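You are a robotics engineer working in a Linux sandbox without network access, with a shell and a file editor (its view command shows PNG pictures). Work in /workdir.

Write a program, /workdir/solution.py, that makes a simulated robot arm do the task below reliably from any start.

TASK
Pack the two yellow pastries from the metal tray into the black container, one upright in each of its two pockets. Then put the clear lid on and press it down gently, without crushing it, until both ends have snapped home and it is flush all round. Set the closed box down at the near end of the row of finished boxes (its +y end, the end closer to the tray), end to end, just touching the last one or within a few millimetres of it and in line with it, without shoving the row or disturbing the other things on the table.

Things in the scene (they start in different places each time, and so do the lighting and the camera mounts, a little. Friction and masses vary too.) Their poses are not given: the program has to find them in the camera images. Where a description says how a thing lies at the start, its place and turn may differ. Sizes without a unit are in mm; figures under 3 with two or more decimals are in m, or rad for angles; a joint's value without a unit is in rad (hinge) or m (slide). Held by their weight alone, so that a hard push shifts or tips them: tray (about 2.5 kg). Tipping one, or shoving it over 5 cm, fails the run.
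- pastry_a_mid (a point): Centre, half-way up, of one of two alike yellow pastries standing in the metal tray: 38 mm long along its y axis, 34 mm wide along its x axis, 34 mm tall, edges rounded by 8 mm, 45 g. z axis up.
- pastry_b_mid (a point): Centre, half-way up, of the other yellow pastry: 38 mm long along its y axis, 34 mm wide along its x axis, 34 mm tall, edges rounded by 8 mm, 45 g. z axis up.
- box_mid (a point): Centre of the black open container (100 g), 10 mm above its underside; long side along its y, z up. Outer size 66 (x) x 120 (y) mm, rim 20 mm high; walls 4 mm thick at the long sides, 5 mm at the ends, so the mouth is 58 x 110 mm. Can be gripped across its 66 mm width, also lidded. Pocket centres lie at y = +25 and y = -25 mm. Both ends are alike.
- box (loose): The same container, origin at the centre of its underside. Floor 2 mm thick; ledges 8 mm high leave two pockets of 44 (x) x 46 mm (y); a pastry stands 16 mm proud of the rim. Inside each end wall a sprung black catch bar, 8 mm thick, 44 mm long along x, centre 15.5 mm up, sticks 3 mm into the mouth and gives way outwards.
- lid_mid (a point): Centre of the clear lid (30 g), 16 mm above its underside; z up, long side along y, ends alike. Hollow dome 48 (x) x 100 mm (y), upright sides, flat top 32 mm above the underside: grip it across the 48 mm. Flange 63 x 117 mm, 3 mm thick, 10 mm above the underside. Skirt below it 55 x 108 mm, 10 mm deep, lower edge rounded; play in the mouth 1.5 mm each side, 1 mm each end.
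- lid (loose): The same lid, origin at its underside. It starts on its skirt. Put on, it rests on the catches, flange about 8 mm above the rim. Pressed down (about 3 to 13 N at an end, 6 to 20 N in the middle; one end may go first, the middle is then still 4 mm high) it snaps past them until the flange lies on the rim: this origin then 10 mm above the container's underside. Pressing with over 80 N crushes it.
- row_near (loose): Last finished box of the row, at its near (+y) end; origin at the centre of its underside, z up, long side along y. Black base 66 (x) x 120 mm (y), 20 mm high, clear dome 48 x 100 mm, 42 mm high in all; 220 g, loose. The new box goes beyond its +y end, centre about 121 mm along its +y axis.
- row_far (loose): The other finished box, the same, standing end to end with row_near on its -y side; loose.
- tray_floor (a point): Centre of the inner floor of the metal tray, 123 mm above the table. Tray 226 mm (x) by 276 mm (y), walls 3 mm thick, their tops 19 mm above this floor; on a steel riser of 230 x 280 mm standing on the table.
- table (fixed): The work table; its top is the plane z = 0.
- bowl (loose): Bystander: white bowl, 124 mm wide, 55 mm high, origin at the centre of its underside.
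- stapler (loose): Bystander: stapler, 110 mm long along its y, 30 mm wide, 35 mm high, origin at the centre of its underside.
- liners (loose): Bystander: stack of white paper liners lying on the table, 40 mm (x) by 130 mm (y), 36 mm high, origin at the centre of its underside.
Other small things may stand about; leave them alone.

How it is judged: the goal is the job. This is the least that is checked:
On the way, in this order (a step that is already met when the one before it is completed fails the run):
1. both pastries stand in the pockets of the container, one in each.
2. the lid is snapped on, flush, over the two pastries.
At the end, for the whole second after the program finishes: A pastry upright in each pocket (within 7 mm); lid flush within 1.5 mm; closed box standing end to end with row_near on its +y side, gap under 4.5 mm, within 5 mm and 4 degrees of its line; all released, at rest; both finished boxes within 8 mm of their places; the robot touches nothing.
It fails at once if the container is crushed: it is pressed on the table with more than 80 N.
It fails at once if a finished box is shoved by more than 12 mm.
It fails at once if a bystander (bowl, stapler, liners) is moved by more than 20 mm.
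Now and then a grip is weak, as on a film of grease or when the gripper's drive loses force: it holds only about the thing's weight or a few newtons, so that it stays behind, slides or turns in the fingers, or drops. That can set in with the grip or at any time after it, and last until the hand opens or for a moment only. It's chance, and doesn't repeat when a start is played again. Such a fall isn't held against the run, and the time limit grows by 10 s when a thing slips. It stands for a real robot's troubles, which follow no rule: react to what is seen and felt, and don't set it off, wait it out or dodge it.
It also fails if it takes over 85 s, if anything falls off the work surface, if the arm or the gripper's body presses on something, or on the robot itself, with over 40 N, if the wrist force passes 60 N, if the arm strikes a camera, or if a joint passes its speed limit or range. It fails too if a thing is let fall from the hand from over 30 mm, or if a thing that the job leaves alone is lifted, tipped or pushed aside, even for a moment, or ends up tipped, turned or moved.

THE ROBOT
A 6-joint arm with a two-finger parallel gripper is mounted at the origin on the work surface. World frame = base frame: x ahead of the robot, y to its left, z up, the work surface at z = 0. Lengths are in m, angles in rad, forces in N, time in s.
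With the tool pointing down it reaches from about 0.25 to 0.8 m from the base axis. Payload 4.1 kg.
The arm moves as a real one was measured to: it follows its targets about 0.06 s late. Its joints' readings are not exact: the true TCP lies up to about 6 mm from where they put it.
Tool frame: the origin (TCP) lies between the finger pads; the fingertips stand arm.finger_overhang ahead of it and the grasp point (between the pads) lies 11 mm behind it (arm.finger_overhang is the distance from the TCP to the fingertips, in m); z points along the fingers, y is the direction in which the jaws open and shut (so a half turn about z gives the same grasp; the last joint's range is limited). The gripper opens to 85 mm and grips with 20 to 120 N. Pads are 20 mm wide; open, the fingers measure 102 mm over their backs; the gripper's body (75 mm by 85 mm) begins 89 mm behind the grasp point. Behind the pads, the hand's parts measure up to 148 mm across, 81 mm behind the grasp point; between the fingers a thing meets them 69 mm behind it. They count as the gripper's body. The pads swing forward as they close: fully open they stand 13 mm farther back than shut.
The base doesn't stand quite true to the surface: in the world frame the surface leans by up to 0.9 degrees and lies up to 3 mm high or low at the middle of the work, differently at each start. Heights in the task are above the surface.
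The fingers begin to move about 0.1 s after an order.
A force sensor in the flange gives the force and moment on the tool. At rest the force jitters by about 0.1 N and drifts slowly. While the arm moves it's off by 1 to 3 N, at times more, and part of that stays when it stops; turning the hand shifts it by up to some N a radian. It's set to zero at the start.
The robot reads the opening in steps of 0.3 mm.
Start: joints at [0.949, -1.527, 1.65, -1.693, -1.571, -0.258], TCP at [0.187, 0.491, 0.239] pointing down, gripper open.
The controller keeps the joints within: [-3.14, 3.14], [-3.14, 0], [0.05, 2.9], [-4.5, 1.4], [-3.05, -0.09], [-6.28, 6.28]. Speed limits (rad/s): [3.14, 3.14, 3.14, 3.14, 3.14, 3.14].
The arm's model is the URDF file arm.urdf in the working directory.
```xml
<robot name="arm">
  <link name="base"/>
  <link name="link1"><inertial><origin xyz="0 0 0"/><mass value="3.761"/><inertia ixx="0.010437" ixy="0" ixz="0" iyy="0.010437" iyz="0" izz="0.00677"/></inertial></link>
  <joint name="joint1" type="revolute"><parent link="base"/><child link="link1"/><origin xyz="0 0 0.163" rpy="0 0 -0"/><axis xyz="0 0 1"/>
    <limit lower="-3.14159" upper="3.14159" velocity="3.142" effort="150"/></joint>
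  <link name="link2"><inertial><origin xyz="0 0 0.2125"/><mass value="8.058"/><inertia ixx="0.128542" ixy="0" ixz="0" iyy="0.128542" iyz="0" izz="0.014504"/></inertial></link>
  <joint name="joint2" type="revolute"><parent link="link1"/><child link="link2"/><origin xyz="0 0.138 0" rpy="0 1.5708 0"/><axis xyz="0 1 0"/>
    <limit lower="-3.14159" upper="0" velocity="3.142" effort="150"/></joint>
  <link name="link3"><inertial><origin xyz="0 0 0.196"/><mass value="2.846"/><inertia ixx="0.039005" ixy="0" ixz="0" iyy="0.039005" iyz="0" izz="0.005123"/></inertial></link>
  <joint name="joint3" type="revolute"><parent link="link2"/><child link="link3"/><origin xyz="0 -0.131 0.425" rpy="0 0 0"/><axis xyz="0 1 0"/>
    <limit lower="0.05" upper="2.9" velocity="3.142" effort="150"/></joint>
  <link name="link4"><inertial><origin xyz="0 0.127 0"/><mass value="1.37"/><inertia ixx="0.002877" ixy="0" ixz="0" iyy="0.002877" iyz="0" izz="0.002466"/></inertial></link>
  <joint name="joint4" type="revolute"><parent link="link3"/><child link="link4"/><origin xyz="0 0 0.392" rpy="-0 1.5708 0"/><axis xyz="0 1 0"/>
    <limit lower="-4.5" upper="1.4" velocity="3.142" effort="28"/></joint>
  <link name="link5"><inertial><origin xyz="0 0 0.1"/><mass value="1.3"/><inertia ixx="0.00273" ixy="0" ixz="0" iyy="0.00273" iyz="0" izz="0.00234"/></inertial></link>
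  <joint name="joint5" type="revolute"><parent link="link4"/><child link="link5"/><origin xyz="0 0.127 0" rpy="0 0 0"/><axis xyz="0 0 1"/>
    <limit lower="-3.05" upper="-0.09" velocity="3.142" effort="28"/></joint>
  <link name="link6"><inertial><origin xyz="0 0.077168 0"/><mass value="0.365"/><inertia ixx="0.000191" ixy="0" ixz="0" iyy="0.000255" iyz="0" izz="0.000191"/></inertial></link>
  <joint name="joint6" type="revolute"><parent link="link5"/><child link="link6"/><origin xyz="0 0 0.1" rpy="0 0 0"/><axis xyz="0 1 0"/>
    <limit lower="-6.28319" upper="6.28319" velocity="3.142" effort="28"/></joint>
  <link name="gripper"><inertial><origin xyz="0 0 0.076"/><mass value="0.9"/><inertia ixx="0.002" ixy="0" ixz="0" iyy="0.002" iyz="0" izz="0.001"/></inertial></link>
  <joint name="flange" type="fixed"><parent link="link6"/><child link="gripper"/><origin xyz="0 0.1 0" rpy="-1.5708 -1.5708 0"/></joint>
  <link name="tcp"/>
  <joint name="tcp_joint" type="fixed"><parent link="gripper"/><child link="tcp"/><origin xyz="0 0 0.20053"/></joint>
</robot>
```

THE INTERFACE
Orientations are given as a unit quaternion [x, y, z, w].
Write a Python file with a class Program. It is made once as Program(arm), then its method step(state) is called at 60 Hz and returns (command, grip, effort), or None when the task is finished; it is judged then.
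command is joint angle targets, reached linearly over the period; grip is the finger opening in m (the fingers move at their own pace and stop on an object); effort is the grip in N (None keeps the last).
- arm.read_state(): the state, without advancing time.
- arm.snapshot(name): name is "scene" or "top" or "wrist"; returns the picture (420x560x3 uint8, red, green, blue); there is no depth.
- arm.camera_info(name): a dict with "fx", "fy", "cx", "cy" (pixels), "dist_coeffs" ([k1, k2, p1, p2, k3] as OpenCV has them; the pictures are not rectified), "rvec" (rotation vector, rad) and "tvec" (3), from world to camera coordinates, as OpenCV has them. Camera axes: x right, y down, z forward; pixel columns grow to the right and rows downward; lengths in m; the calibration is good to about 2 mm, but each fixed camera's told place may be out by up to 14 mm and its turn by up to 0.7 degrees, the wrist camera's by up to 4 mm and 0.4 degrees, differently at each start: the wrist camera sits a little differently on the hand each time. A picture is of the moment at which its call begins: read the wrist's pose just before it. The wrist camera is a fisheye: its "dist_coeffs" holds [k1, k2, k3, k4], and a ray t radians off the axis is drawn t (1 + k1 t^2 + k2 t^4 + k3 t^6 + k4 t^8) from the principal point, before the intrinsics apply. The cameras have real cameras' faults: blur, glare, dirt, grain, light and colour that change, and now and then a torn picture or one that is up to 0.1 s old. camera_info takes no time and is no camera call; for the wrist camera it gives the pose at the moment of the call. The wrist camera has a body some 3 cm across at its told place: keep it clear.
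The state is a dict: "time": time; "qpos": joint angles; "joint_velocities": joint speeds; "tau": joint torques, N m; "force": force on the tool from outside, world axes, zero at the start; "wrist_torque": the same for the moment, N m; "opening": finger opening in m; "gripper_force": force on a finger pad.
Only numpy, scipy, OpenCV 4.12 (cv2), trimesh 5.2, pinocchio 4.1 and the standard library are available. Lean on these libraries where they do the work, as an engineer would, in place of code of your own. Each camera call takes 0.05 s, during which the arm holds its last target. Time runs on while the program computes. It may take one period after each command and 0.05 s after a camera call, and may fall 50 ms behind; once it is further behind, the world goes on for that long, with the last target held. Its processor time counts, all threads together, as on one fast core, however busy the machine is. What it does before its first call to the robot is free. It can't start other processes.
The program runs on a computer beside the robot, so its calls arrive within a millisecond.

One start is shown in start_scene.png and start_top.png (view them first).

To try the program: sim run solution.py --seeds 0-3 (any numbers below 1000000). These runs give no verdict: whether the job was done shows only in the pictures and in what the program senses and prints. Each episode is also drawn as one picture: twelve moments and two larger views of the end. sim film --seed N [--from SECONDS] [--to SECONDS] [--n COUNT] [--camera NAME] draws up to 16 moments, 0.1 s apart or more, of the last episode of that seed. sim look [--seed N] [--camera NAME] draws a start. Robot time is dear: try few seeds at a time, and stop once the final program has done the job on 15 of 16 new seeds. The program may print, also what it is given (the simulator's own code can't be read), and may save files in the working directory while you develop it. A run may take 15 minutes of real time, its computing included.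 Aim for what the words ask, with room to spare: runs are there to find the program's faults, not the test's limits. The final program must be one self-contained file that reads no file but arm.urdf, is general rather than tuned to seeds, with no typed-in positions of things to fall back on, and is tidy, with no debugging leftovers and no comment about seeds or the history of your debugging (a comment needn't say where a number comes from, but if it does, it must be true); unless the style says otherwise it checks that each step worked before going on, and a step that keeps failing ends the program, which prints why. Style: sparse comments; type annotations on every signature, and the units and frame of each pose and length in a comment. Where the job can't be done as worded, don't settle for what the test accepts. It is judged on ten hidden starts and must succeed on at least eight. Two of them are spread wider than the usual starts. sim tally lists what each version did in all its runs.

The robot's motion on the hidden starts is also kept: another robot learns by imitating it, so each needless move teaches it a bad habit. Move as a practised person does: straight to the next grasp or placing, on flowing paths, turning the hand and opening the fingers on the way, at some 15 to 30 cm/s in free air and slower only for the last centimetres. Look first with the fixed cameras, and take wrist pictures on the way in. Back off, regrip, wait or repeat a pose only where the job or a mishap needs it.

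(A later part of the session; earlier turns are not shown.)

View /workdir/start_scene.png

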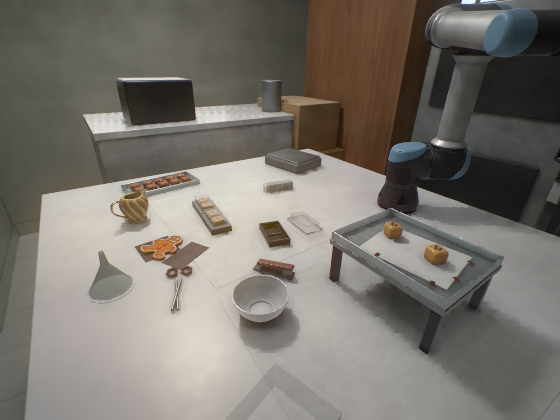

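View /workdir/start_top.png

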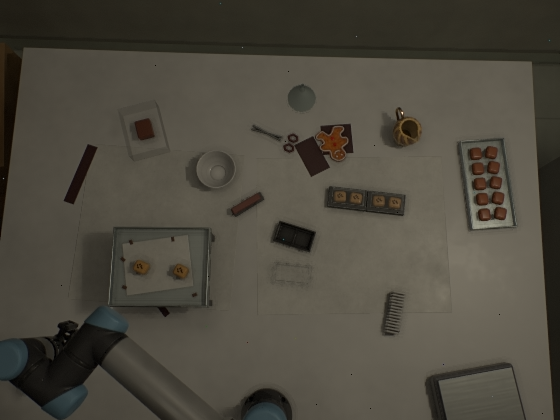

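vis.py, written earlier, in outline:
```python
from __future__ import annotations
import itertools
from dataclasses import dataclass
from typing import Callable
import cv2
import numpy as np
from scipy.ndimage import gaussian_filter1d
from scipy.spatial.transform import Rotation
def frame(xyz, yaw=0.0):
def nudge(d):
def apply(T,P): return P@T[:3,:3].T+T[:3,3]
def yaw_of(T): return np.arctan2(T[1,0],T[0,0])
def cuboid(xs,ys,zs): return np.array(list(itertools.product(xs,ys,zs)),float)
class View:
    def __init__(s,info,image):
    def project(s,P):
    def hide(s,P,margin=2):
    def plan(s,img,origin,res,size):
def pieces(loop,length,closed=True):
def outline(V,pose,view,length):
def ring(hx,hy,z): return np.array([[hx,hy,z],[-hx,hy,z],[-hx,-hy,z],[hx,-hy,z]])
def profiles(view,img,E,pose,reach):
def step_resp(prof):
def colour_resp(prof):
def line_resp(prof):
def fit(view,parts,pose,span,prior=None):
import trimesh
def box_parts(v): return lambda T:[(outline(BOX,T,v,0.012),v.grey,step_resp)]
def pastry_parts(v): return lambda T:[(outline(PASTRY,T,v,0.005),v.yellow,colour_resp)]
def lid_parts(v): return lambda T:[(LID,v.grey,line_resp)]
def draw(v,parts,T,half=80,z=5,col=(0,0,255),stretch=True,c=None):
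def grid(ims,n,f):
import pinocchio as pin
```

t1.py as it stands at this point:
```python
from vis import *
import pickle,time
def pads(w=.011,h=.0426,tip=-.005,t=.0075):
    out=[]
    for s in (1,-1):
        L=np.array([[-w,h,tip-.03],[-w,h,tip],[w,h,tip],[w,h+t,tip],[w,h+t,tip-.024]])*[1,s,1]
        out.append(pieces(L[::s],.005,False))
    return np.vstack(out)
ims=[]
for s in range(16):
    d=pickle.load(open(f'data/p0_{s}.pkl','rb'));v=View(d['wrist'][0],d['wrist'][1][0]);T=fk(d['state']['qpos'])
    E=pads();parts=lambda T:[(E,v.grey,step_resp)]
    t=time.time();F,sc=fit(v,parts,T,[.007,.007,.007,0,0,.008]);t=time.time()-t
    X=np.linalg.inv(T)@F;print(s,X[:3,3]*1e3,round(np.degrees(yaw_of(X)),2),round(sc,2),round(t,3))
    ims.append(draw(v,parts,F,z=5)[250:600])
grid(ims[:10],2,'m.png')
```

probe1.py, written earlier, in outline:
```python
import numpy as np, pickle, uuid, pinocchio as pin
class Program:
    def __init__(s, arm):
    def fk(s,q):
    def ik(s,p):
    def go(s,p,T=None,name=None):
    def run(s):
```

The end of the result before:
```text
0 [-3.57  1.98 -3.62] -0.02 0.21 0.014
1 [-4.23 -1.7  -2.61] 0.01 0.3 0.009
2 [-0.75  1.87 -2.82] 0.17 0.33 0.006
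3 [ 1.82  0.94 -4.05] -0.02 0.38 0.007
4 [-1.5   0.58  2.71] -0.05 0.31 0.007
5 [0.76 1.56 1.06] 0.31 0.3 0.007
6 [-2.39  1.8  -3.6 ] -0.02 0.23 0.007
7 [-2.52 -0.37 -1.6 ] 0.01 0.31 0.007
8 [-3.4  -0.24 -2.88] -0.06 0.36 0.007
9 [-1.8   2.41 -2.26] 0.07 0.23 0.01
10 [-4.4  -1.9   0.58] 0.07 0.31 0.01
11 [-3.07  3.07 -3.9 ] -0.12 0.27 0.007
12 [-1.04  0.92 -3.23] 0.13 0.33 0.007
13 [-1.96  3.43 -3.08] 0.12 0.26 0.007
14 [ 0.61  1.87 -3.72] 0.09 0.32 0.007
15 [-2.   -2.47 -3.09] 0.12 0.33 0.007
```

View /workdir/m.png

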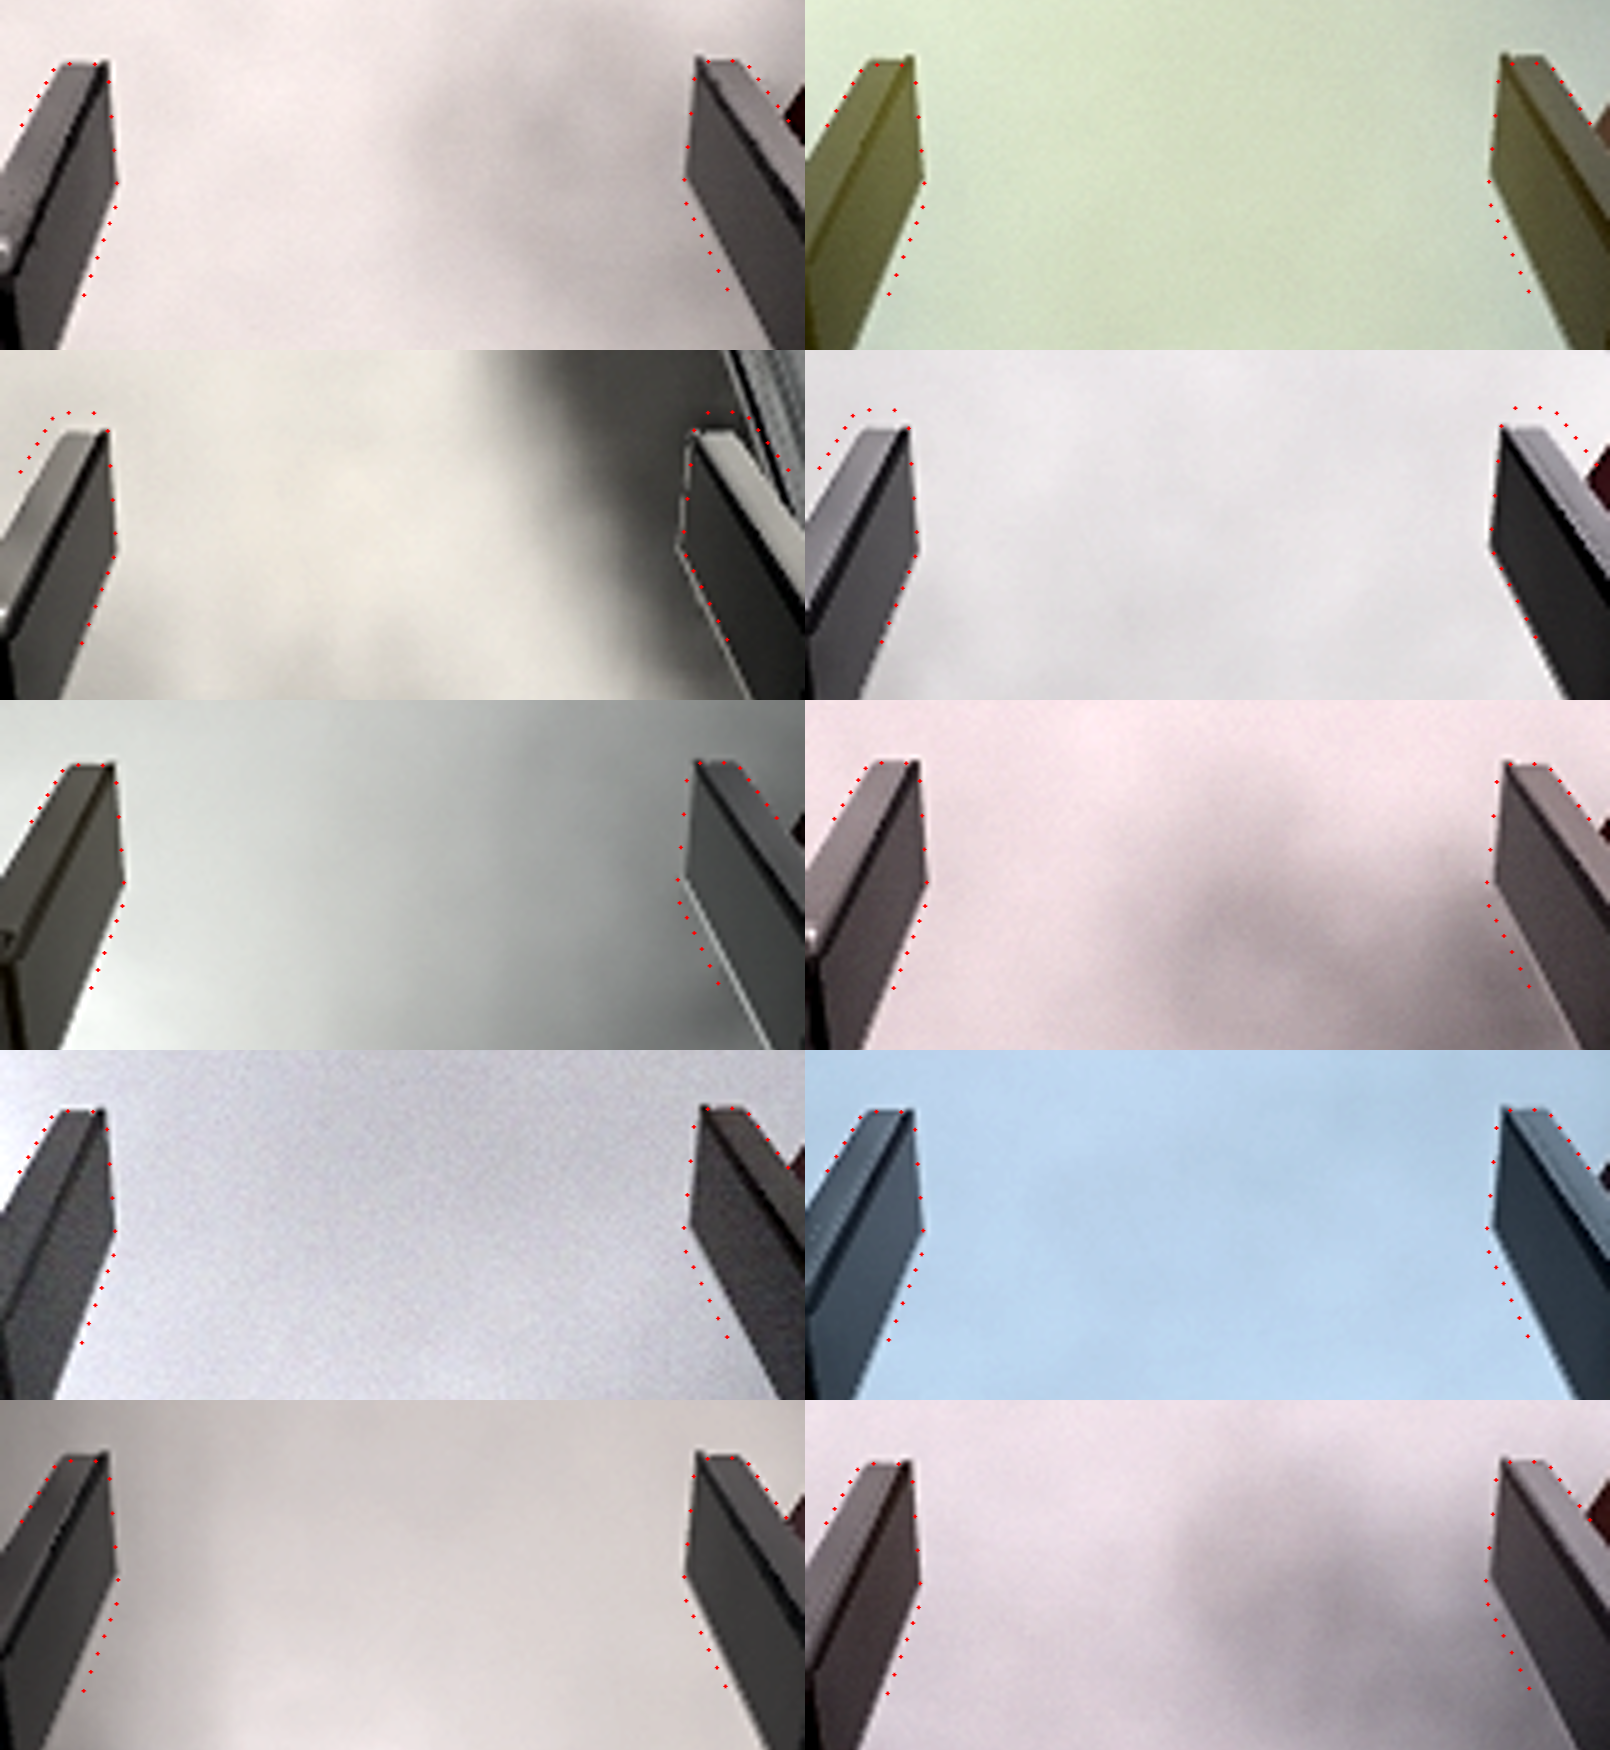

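```bash
cd /workdir; cat > t1.py <<'E'
from vis import *
import pickle,time
from scipy.optimize import minimize
def pads(w,h,tip,t,sl,sl2,w2):
    out=[]
    for s in (1,-1):
        L=np.array([[-w,h+sl,tip-.03],[-w,h,tip],[w,h,tip]])*[1,s,1]
        out.append(pieces(L[::s],.004,False))
        L=np.array([[w2,h+.0015,tip],[w2,h+t,tip],[w2,h+t+sl2,tip-.024]])*[1,s,1]
        out.append(pieces(L[::s],.004,False))
    return np.vstack(out)
V=[]
for s in range(16):
    d=pickle.load(open(f'data/p0_{s}.pkl','rb'));V.append((View(d['wrist'][0],d['wrist'][1][0]),fk(d['state']['qpos'])))
def ev(p,show=False):
    E=pads(p[0]/1e3,.0426,-.005,*np.array(p[1:])/1e3);S=[];ims=[];XX=[]
    for v,T in V:
        parts=lambda T:[(E,v.grey,step_resp)]
        F,sc=fit(v,parts,T,[.007,.007,.007,0,0,.008])
        prof,ok,J,d=profiles(v,v.grey,E,F,1);S.append(step_resp(prof)[:,len(d)//2].mean())
        if show:
            X=np.linalg.inv(T)@F;print(X[:3,3]*1e3,round(np.degrees(yaw_of(X)),2),round(sc,2));XX.append(X[:3,3]*1e3);ims.append(draw(v,parts,F,z=5)[250:600])
    if show: grid(ims[:10],2,'m.png');print(np.mean(XX,0),np.std(XX,0))
    return -np.mean(S)
x0=np.array([10,7,1,1,9.5])
r=minimize(ev,x0,method='Nelder-Mead',options=dict(maxfev=200,initial_simplex=np.vstack([x0,x0+np.eye(5)*.7])));print(r.x,r.fun);ev(r.x,True)
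E
python3 t1.py
```

View /workdir/m.png

```text
[ 9.26  6.54 -0.03  0.01  9.53] -0.5840150117874146
[-1.92  2.05 -3.72] -0.2 0.55
[-1.68 -1.73 -2.83] -0.11 0.62
[-2.34  1.86 -2.98] 0.19 0.42
[ 0.2   0.93 -4.12] 0.05 0.58
[1.17 1.13 0.19] -0.24 0.58
[ 3.03  1.97 -0.83] 0.12 0.6
[-0.19  2.17 -5.25] -0.13 0.64
[-0.14 -0.08 -3.52] 0.04 0.62
[-1.01 -0.32 -3.33] 0.3 0.63
[ 0.3   2.67 -3.45] -0.09 0.54
[-2.32 -1.64 -0.43] -0.11 0.66
[-2.92  2.36 -1.36] 0.25 0.6
[ 1.28  0.49 -5.07] 0.13 0.65
[ 0.16  3.07 -4.33] 0.27 0.58
[-1.25  1.86 -3.91] 0.01 0.46
[ 0.41 -2.79 -4.98] 0.09 0.63
[-0.45  0.87 -3.12] [1.54 1.69 1.62]
```

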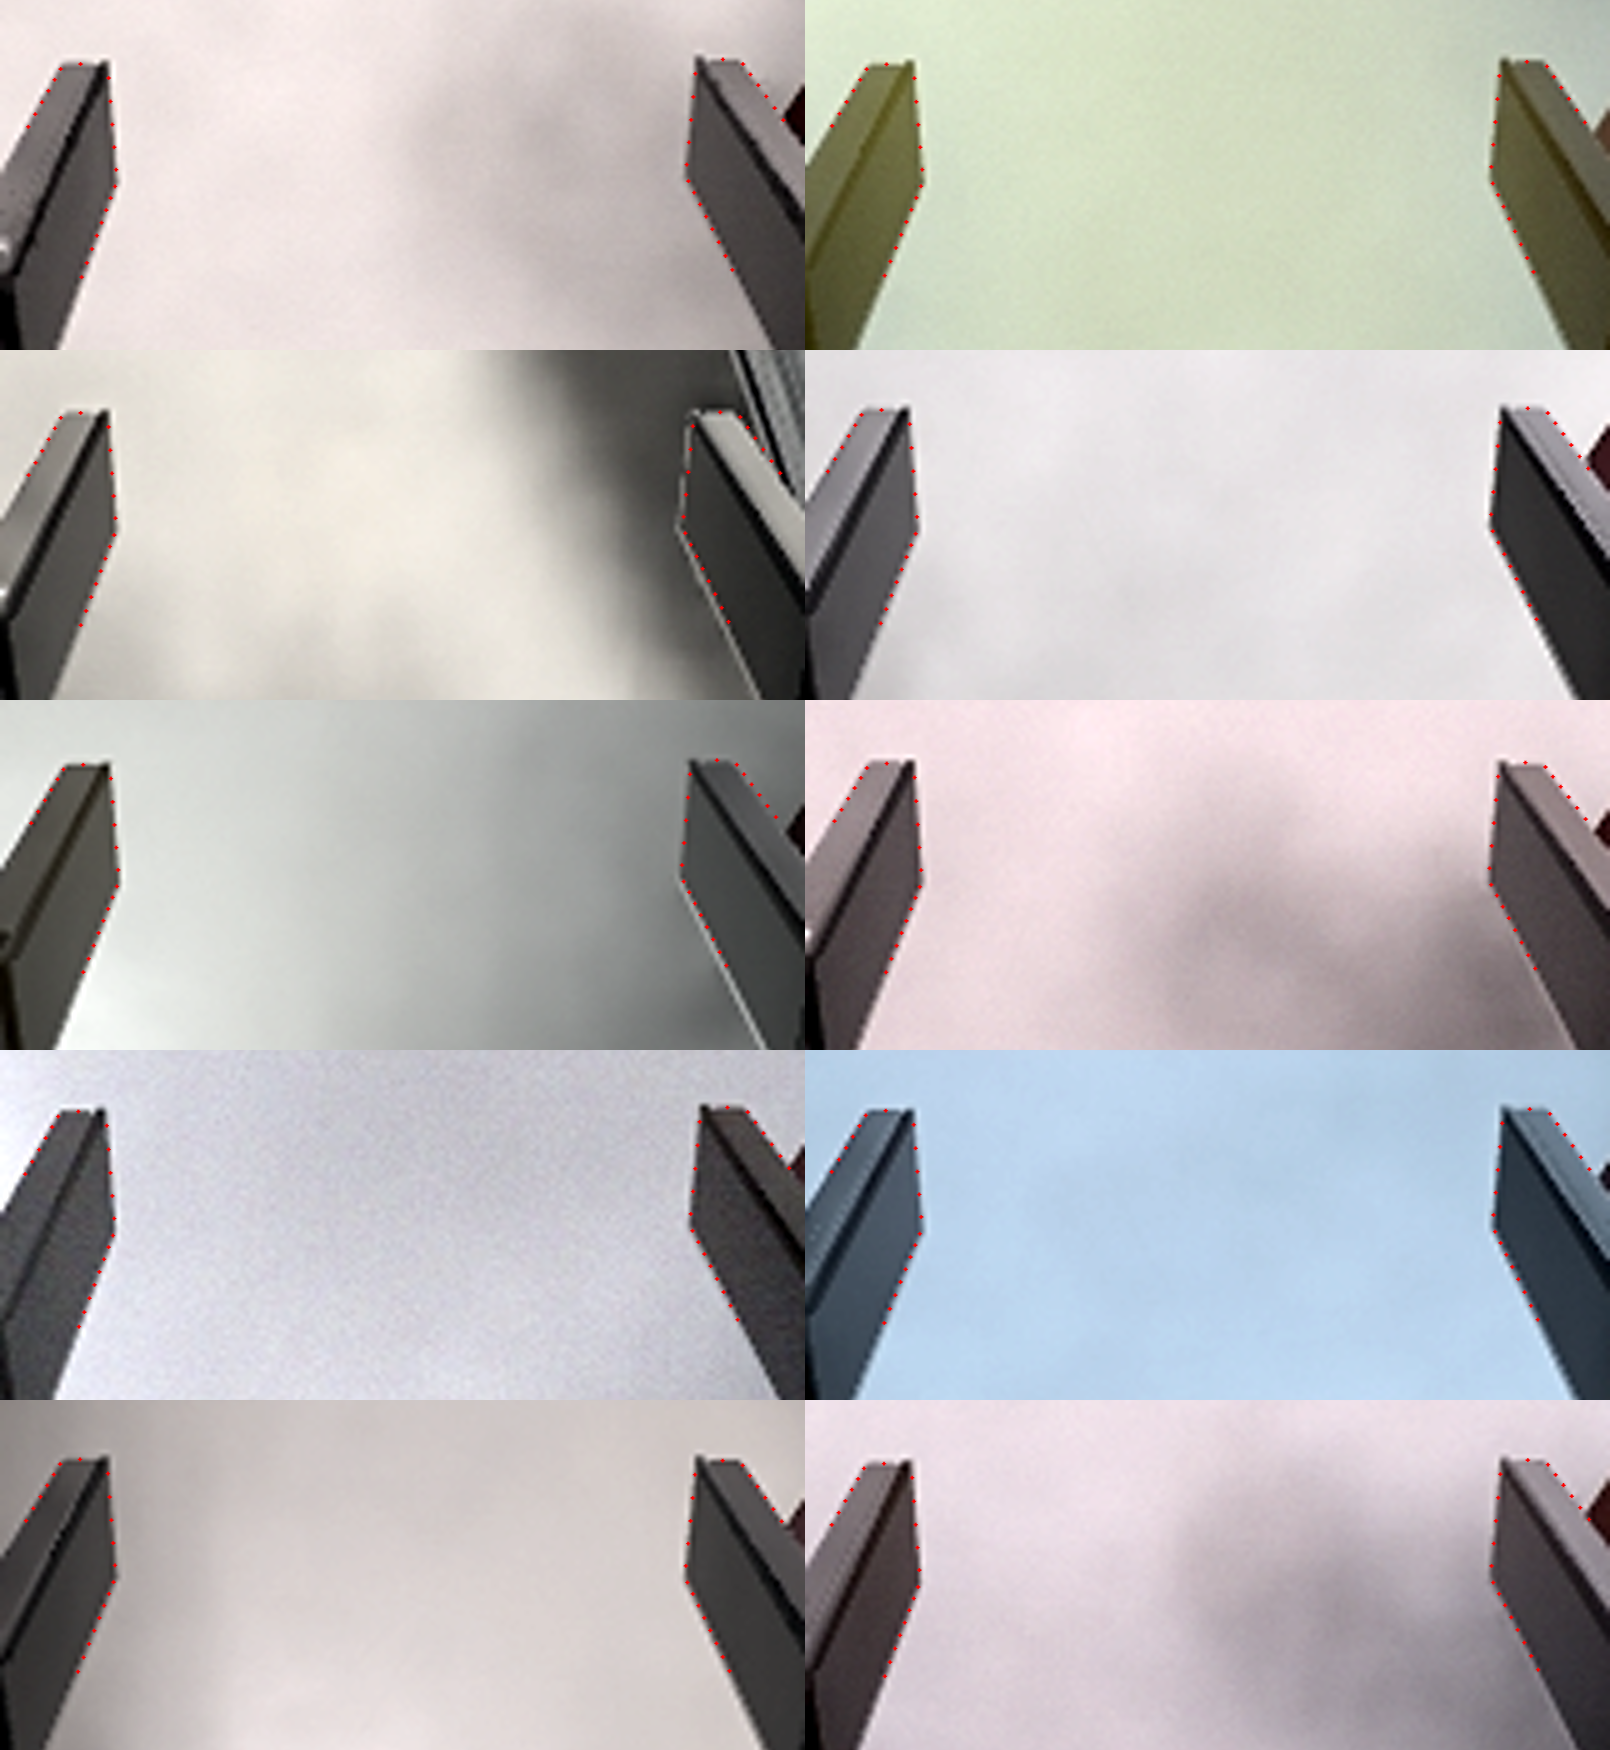

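```bash
cd /workdir; cat >> vis.py <<'E'
def _pads():
    out=[]
    for s in (1,-1):
        for L in ([[-9.4,43,-36],[-9.4,43,-6.3],[9.4,43,-6.3]],[[9.6,44.5,-6.3],[9.6,49.6,-6.3],[9.6,49.6,-30]]):
            out.append(pieces((np.array(L)*[1,s,1]/1e3)[::s],.004,False))
    return np.vstack(out)
PADS=_pads()
def tipz(w): return .008-.0568+np.sqrt(.05715**2-(w/2-.006)**2)
def wrist(shot,corr=np.eye(4)):
    _,st,info,im=shot[:4];v=View(info,im);T=fk(st['qpos']);v.tool=T
    v.pose=T@corr@np.linalg.inv(T)@v.pose
    w=st['opening']/2;t=tipz(2*w)
    for s in (1,-1):
        v.hide(apply(T,cuboid((-.011,.011),(s*w,s*(w+.008)),(t,t-.04))))
        v.hide(apply(T,np.vstack([cuboid((-.016,.016),(s*(w+.003),s*(w+.026)),(t-.035,)),cuboid((-.02,.02),(s*.006,s*.074),(-.095,))])))
    v.hide(apply(T,cuboid((-.02,.037),(-.045,.045),(-.1,))))
    return v
def calib(shot):
    _,st,info,im=shot[:4];v=View(info,im);T=fk(st['qpos'])
    F,sc=fit(v,lambda T:[(PADS,v.grey,step_resp)],T,[.007,.007,.007,0,0,.008])
    return np.linalg.inv(F)@T
E
cat > t2.py <<'E'
from vis import *
import pickle,time
from probe1 import PICK
out={k:[] for k in ['pastry','box','lid','row']}
for s in (0,9,13):
    sh=pickle.load(open(f'data/p1_{s}.pkl','rb'))[0];corr=calib(sh[0]);print('corr',corr[:3,3]*1e3)
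    P=[np.array([0.85-v*0.002,0.65-u*0.002]) for u,v in PICK[s]];c=np.array([0.26,-0.04]);P[0]=c+(P[0]-c)*(1.65-0.15)/1.64
    last=None
    for shot in sh[1:]:
        n=shot[0];v=wrist(shot,corr);k=list(out).index(n);parts=[pastry_parts,box_parts,lid_parts,box_parts][k](v)
        t=time.time()
        if n!=last:
            T,sc=max((fit(v,parts,frame([*P[k],.14*(k==0)],y),[.025,.025,0,0,0,.12]) for y in np.arange(-.6,.61,.2)),key=lambda r:r[1])
        t=time.time();last=n
        T,sc=fit(v,parts,T,[.005,.005,.008,0,0,.05]);t=time.time()-t
        print(s,n,T[:3,3]*1e3,round(np.degrees(yaw_of(T)),2),round(sc,2),round(t,3))
        v.rgb=v.rgb.copy();v.rgb[v.clear==0,1]//=2
        out[n].append(draw(v,parts,T,half=74,z=4,stretch=15 if n=='lid' else 1))
grid(out['lid'],3,'m.png');grid(out['pastry'][1::2]+out['box'][2::3]+out['row'][2::3],3,'m2.png')
E
python3 t2.py
```

View /workdir/m.png

View /workdir/m2.png

```text
corr [ 2.99 -2.13 -0.22]
0 pastry [438.01 363.21 133.19] 21.45 0.52 0.007
0 pastry [437.97 362.4  136.29] 21.91 0.52 0.009
0 box [ 420.38 -229.03   -1.29] -21.79 0.57 0.009
0 box [ 419.55 -228.82   -1.98] -21.67 0.54 0.009
0 box [ 418.47 -228.11   -4.3 ] -21.6 0.58 0.009
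0 lid [477.26 -19.51   1.42] -2.23 0.47 0.008
0 lid [476.5  -19.92   0.37] -2.04 0.51 0.009
0 lid [476.05 -20.    -0.66] -2.02 0.51 0.009
0 row [ 585.24 -355.39    5.64] -18.82 0.42 0.008
0 row [ 584.31 -355.55    3.28] -18.61 0.44 0.008
0 row [ 583.72 -355.84    1.77] -18.57 0.48 0.009
corr [ 0.74 -2.77 -0.49]
9 pastry [554.56 225.18 125.52] 15.61 0.45 0.008
9 pastry [554.41 225.93 125.55] 17.16 0.51 0.008
9 box [ 470.58 -163.34   -1.89] 12.66 0.58 0.009
9 box [ 470.32 -162.19   -0.3 ] 12.66 0.55 0.009
9 box [ 470.15 -161.71   -0.65] 12.66 0.5 0.009
9 lid [446.39   9.08  -1.52] 8.49 0.47 0.011
9 lid [446.14   9.3   -3.55] 8.69 0.38 0.008
9 lid [446.1    9.78  -4.35] 8.48 0.45 0.008
9 row [ 597.12 -211.66    0.68] 15.7 0.39 0.008
9 row [ 597.05 -212.24   -1.97] 15.52 0.5 0.009
9 row [ 596.75 -212.89   -2.94] 15.65 0.46 0.009
corr [ 0.87 -3.17  0.49]
13 pastry [455.51 258.74 126.79] -34.8 0.44 0.008
13 pastry [455.46 259.42 127.5 ] -34.23 0.44 0.008
13 box [ 477.52 -240.14   -3.66] -7.01 0.66 0.009
13 box [ 477.79 -239.6    -1.63] -6.97 0.65 0.009
13 box [ 477.96 -239.28   -1.22] -7.02 0.62 0.009
13 lid [421.83  41.82   2.13] 14.3 0.31 0.008
13 lid [418.51  41.2    0.46] 14.43 0.5 0.012
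13 lid [418.7   41.45  -1.78] 15.22 0.55 0.009
13 row [ 660.85 -282.65   -4.91] 10.92 0.54 0.008
13 row [ 660.64 -282.33   -4.38] 10.88 0.54 0.009
13 row [ 660.21 -281.73   -6.41] 10.84 0.46 0.01
```

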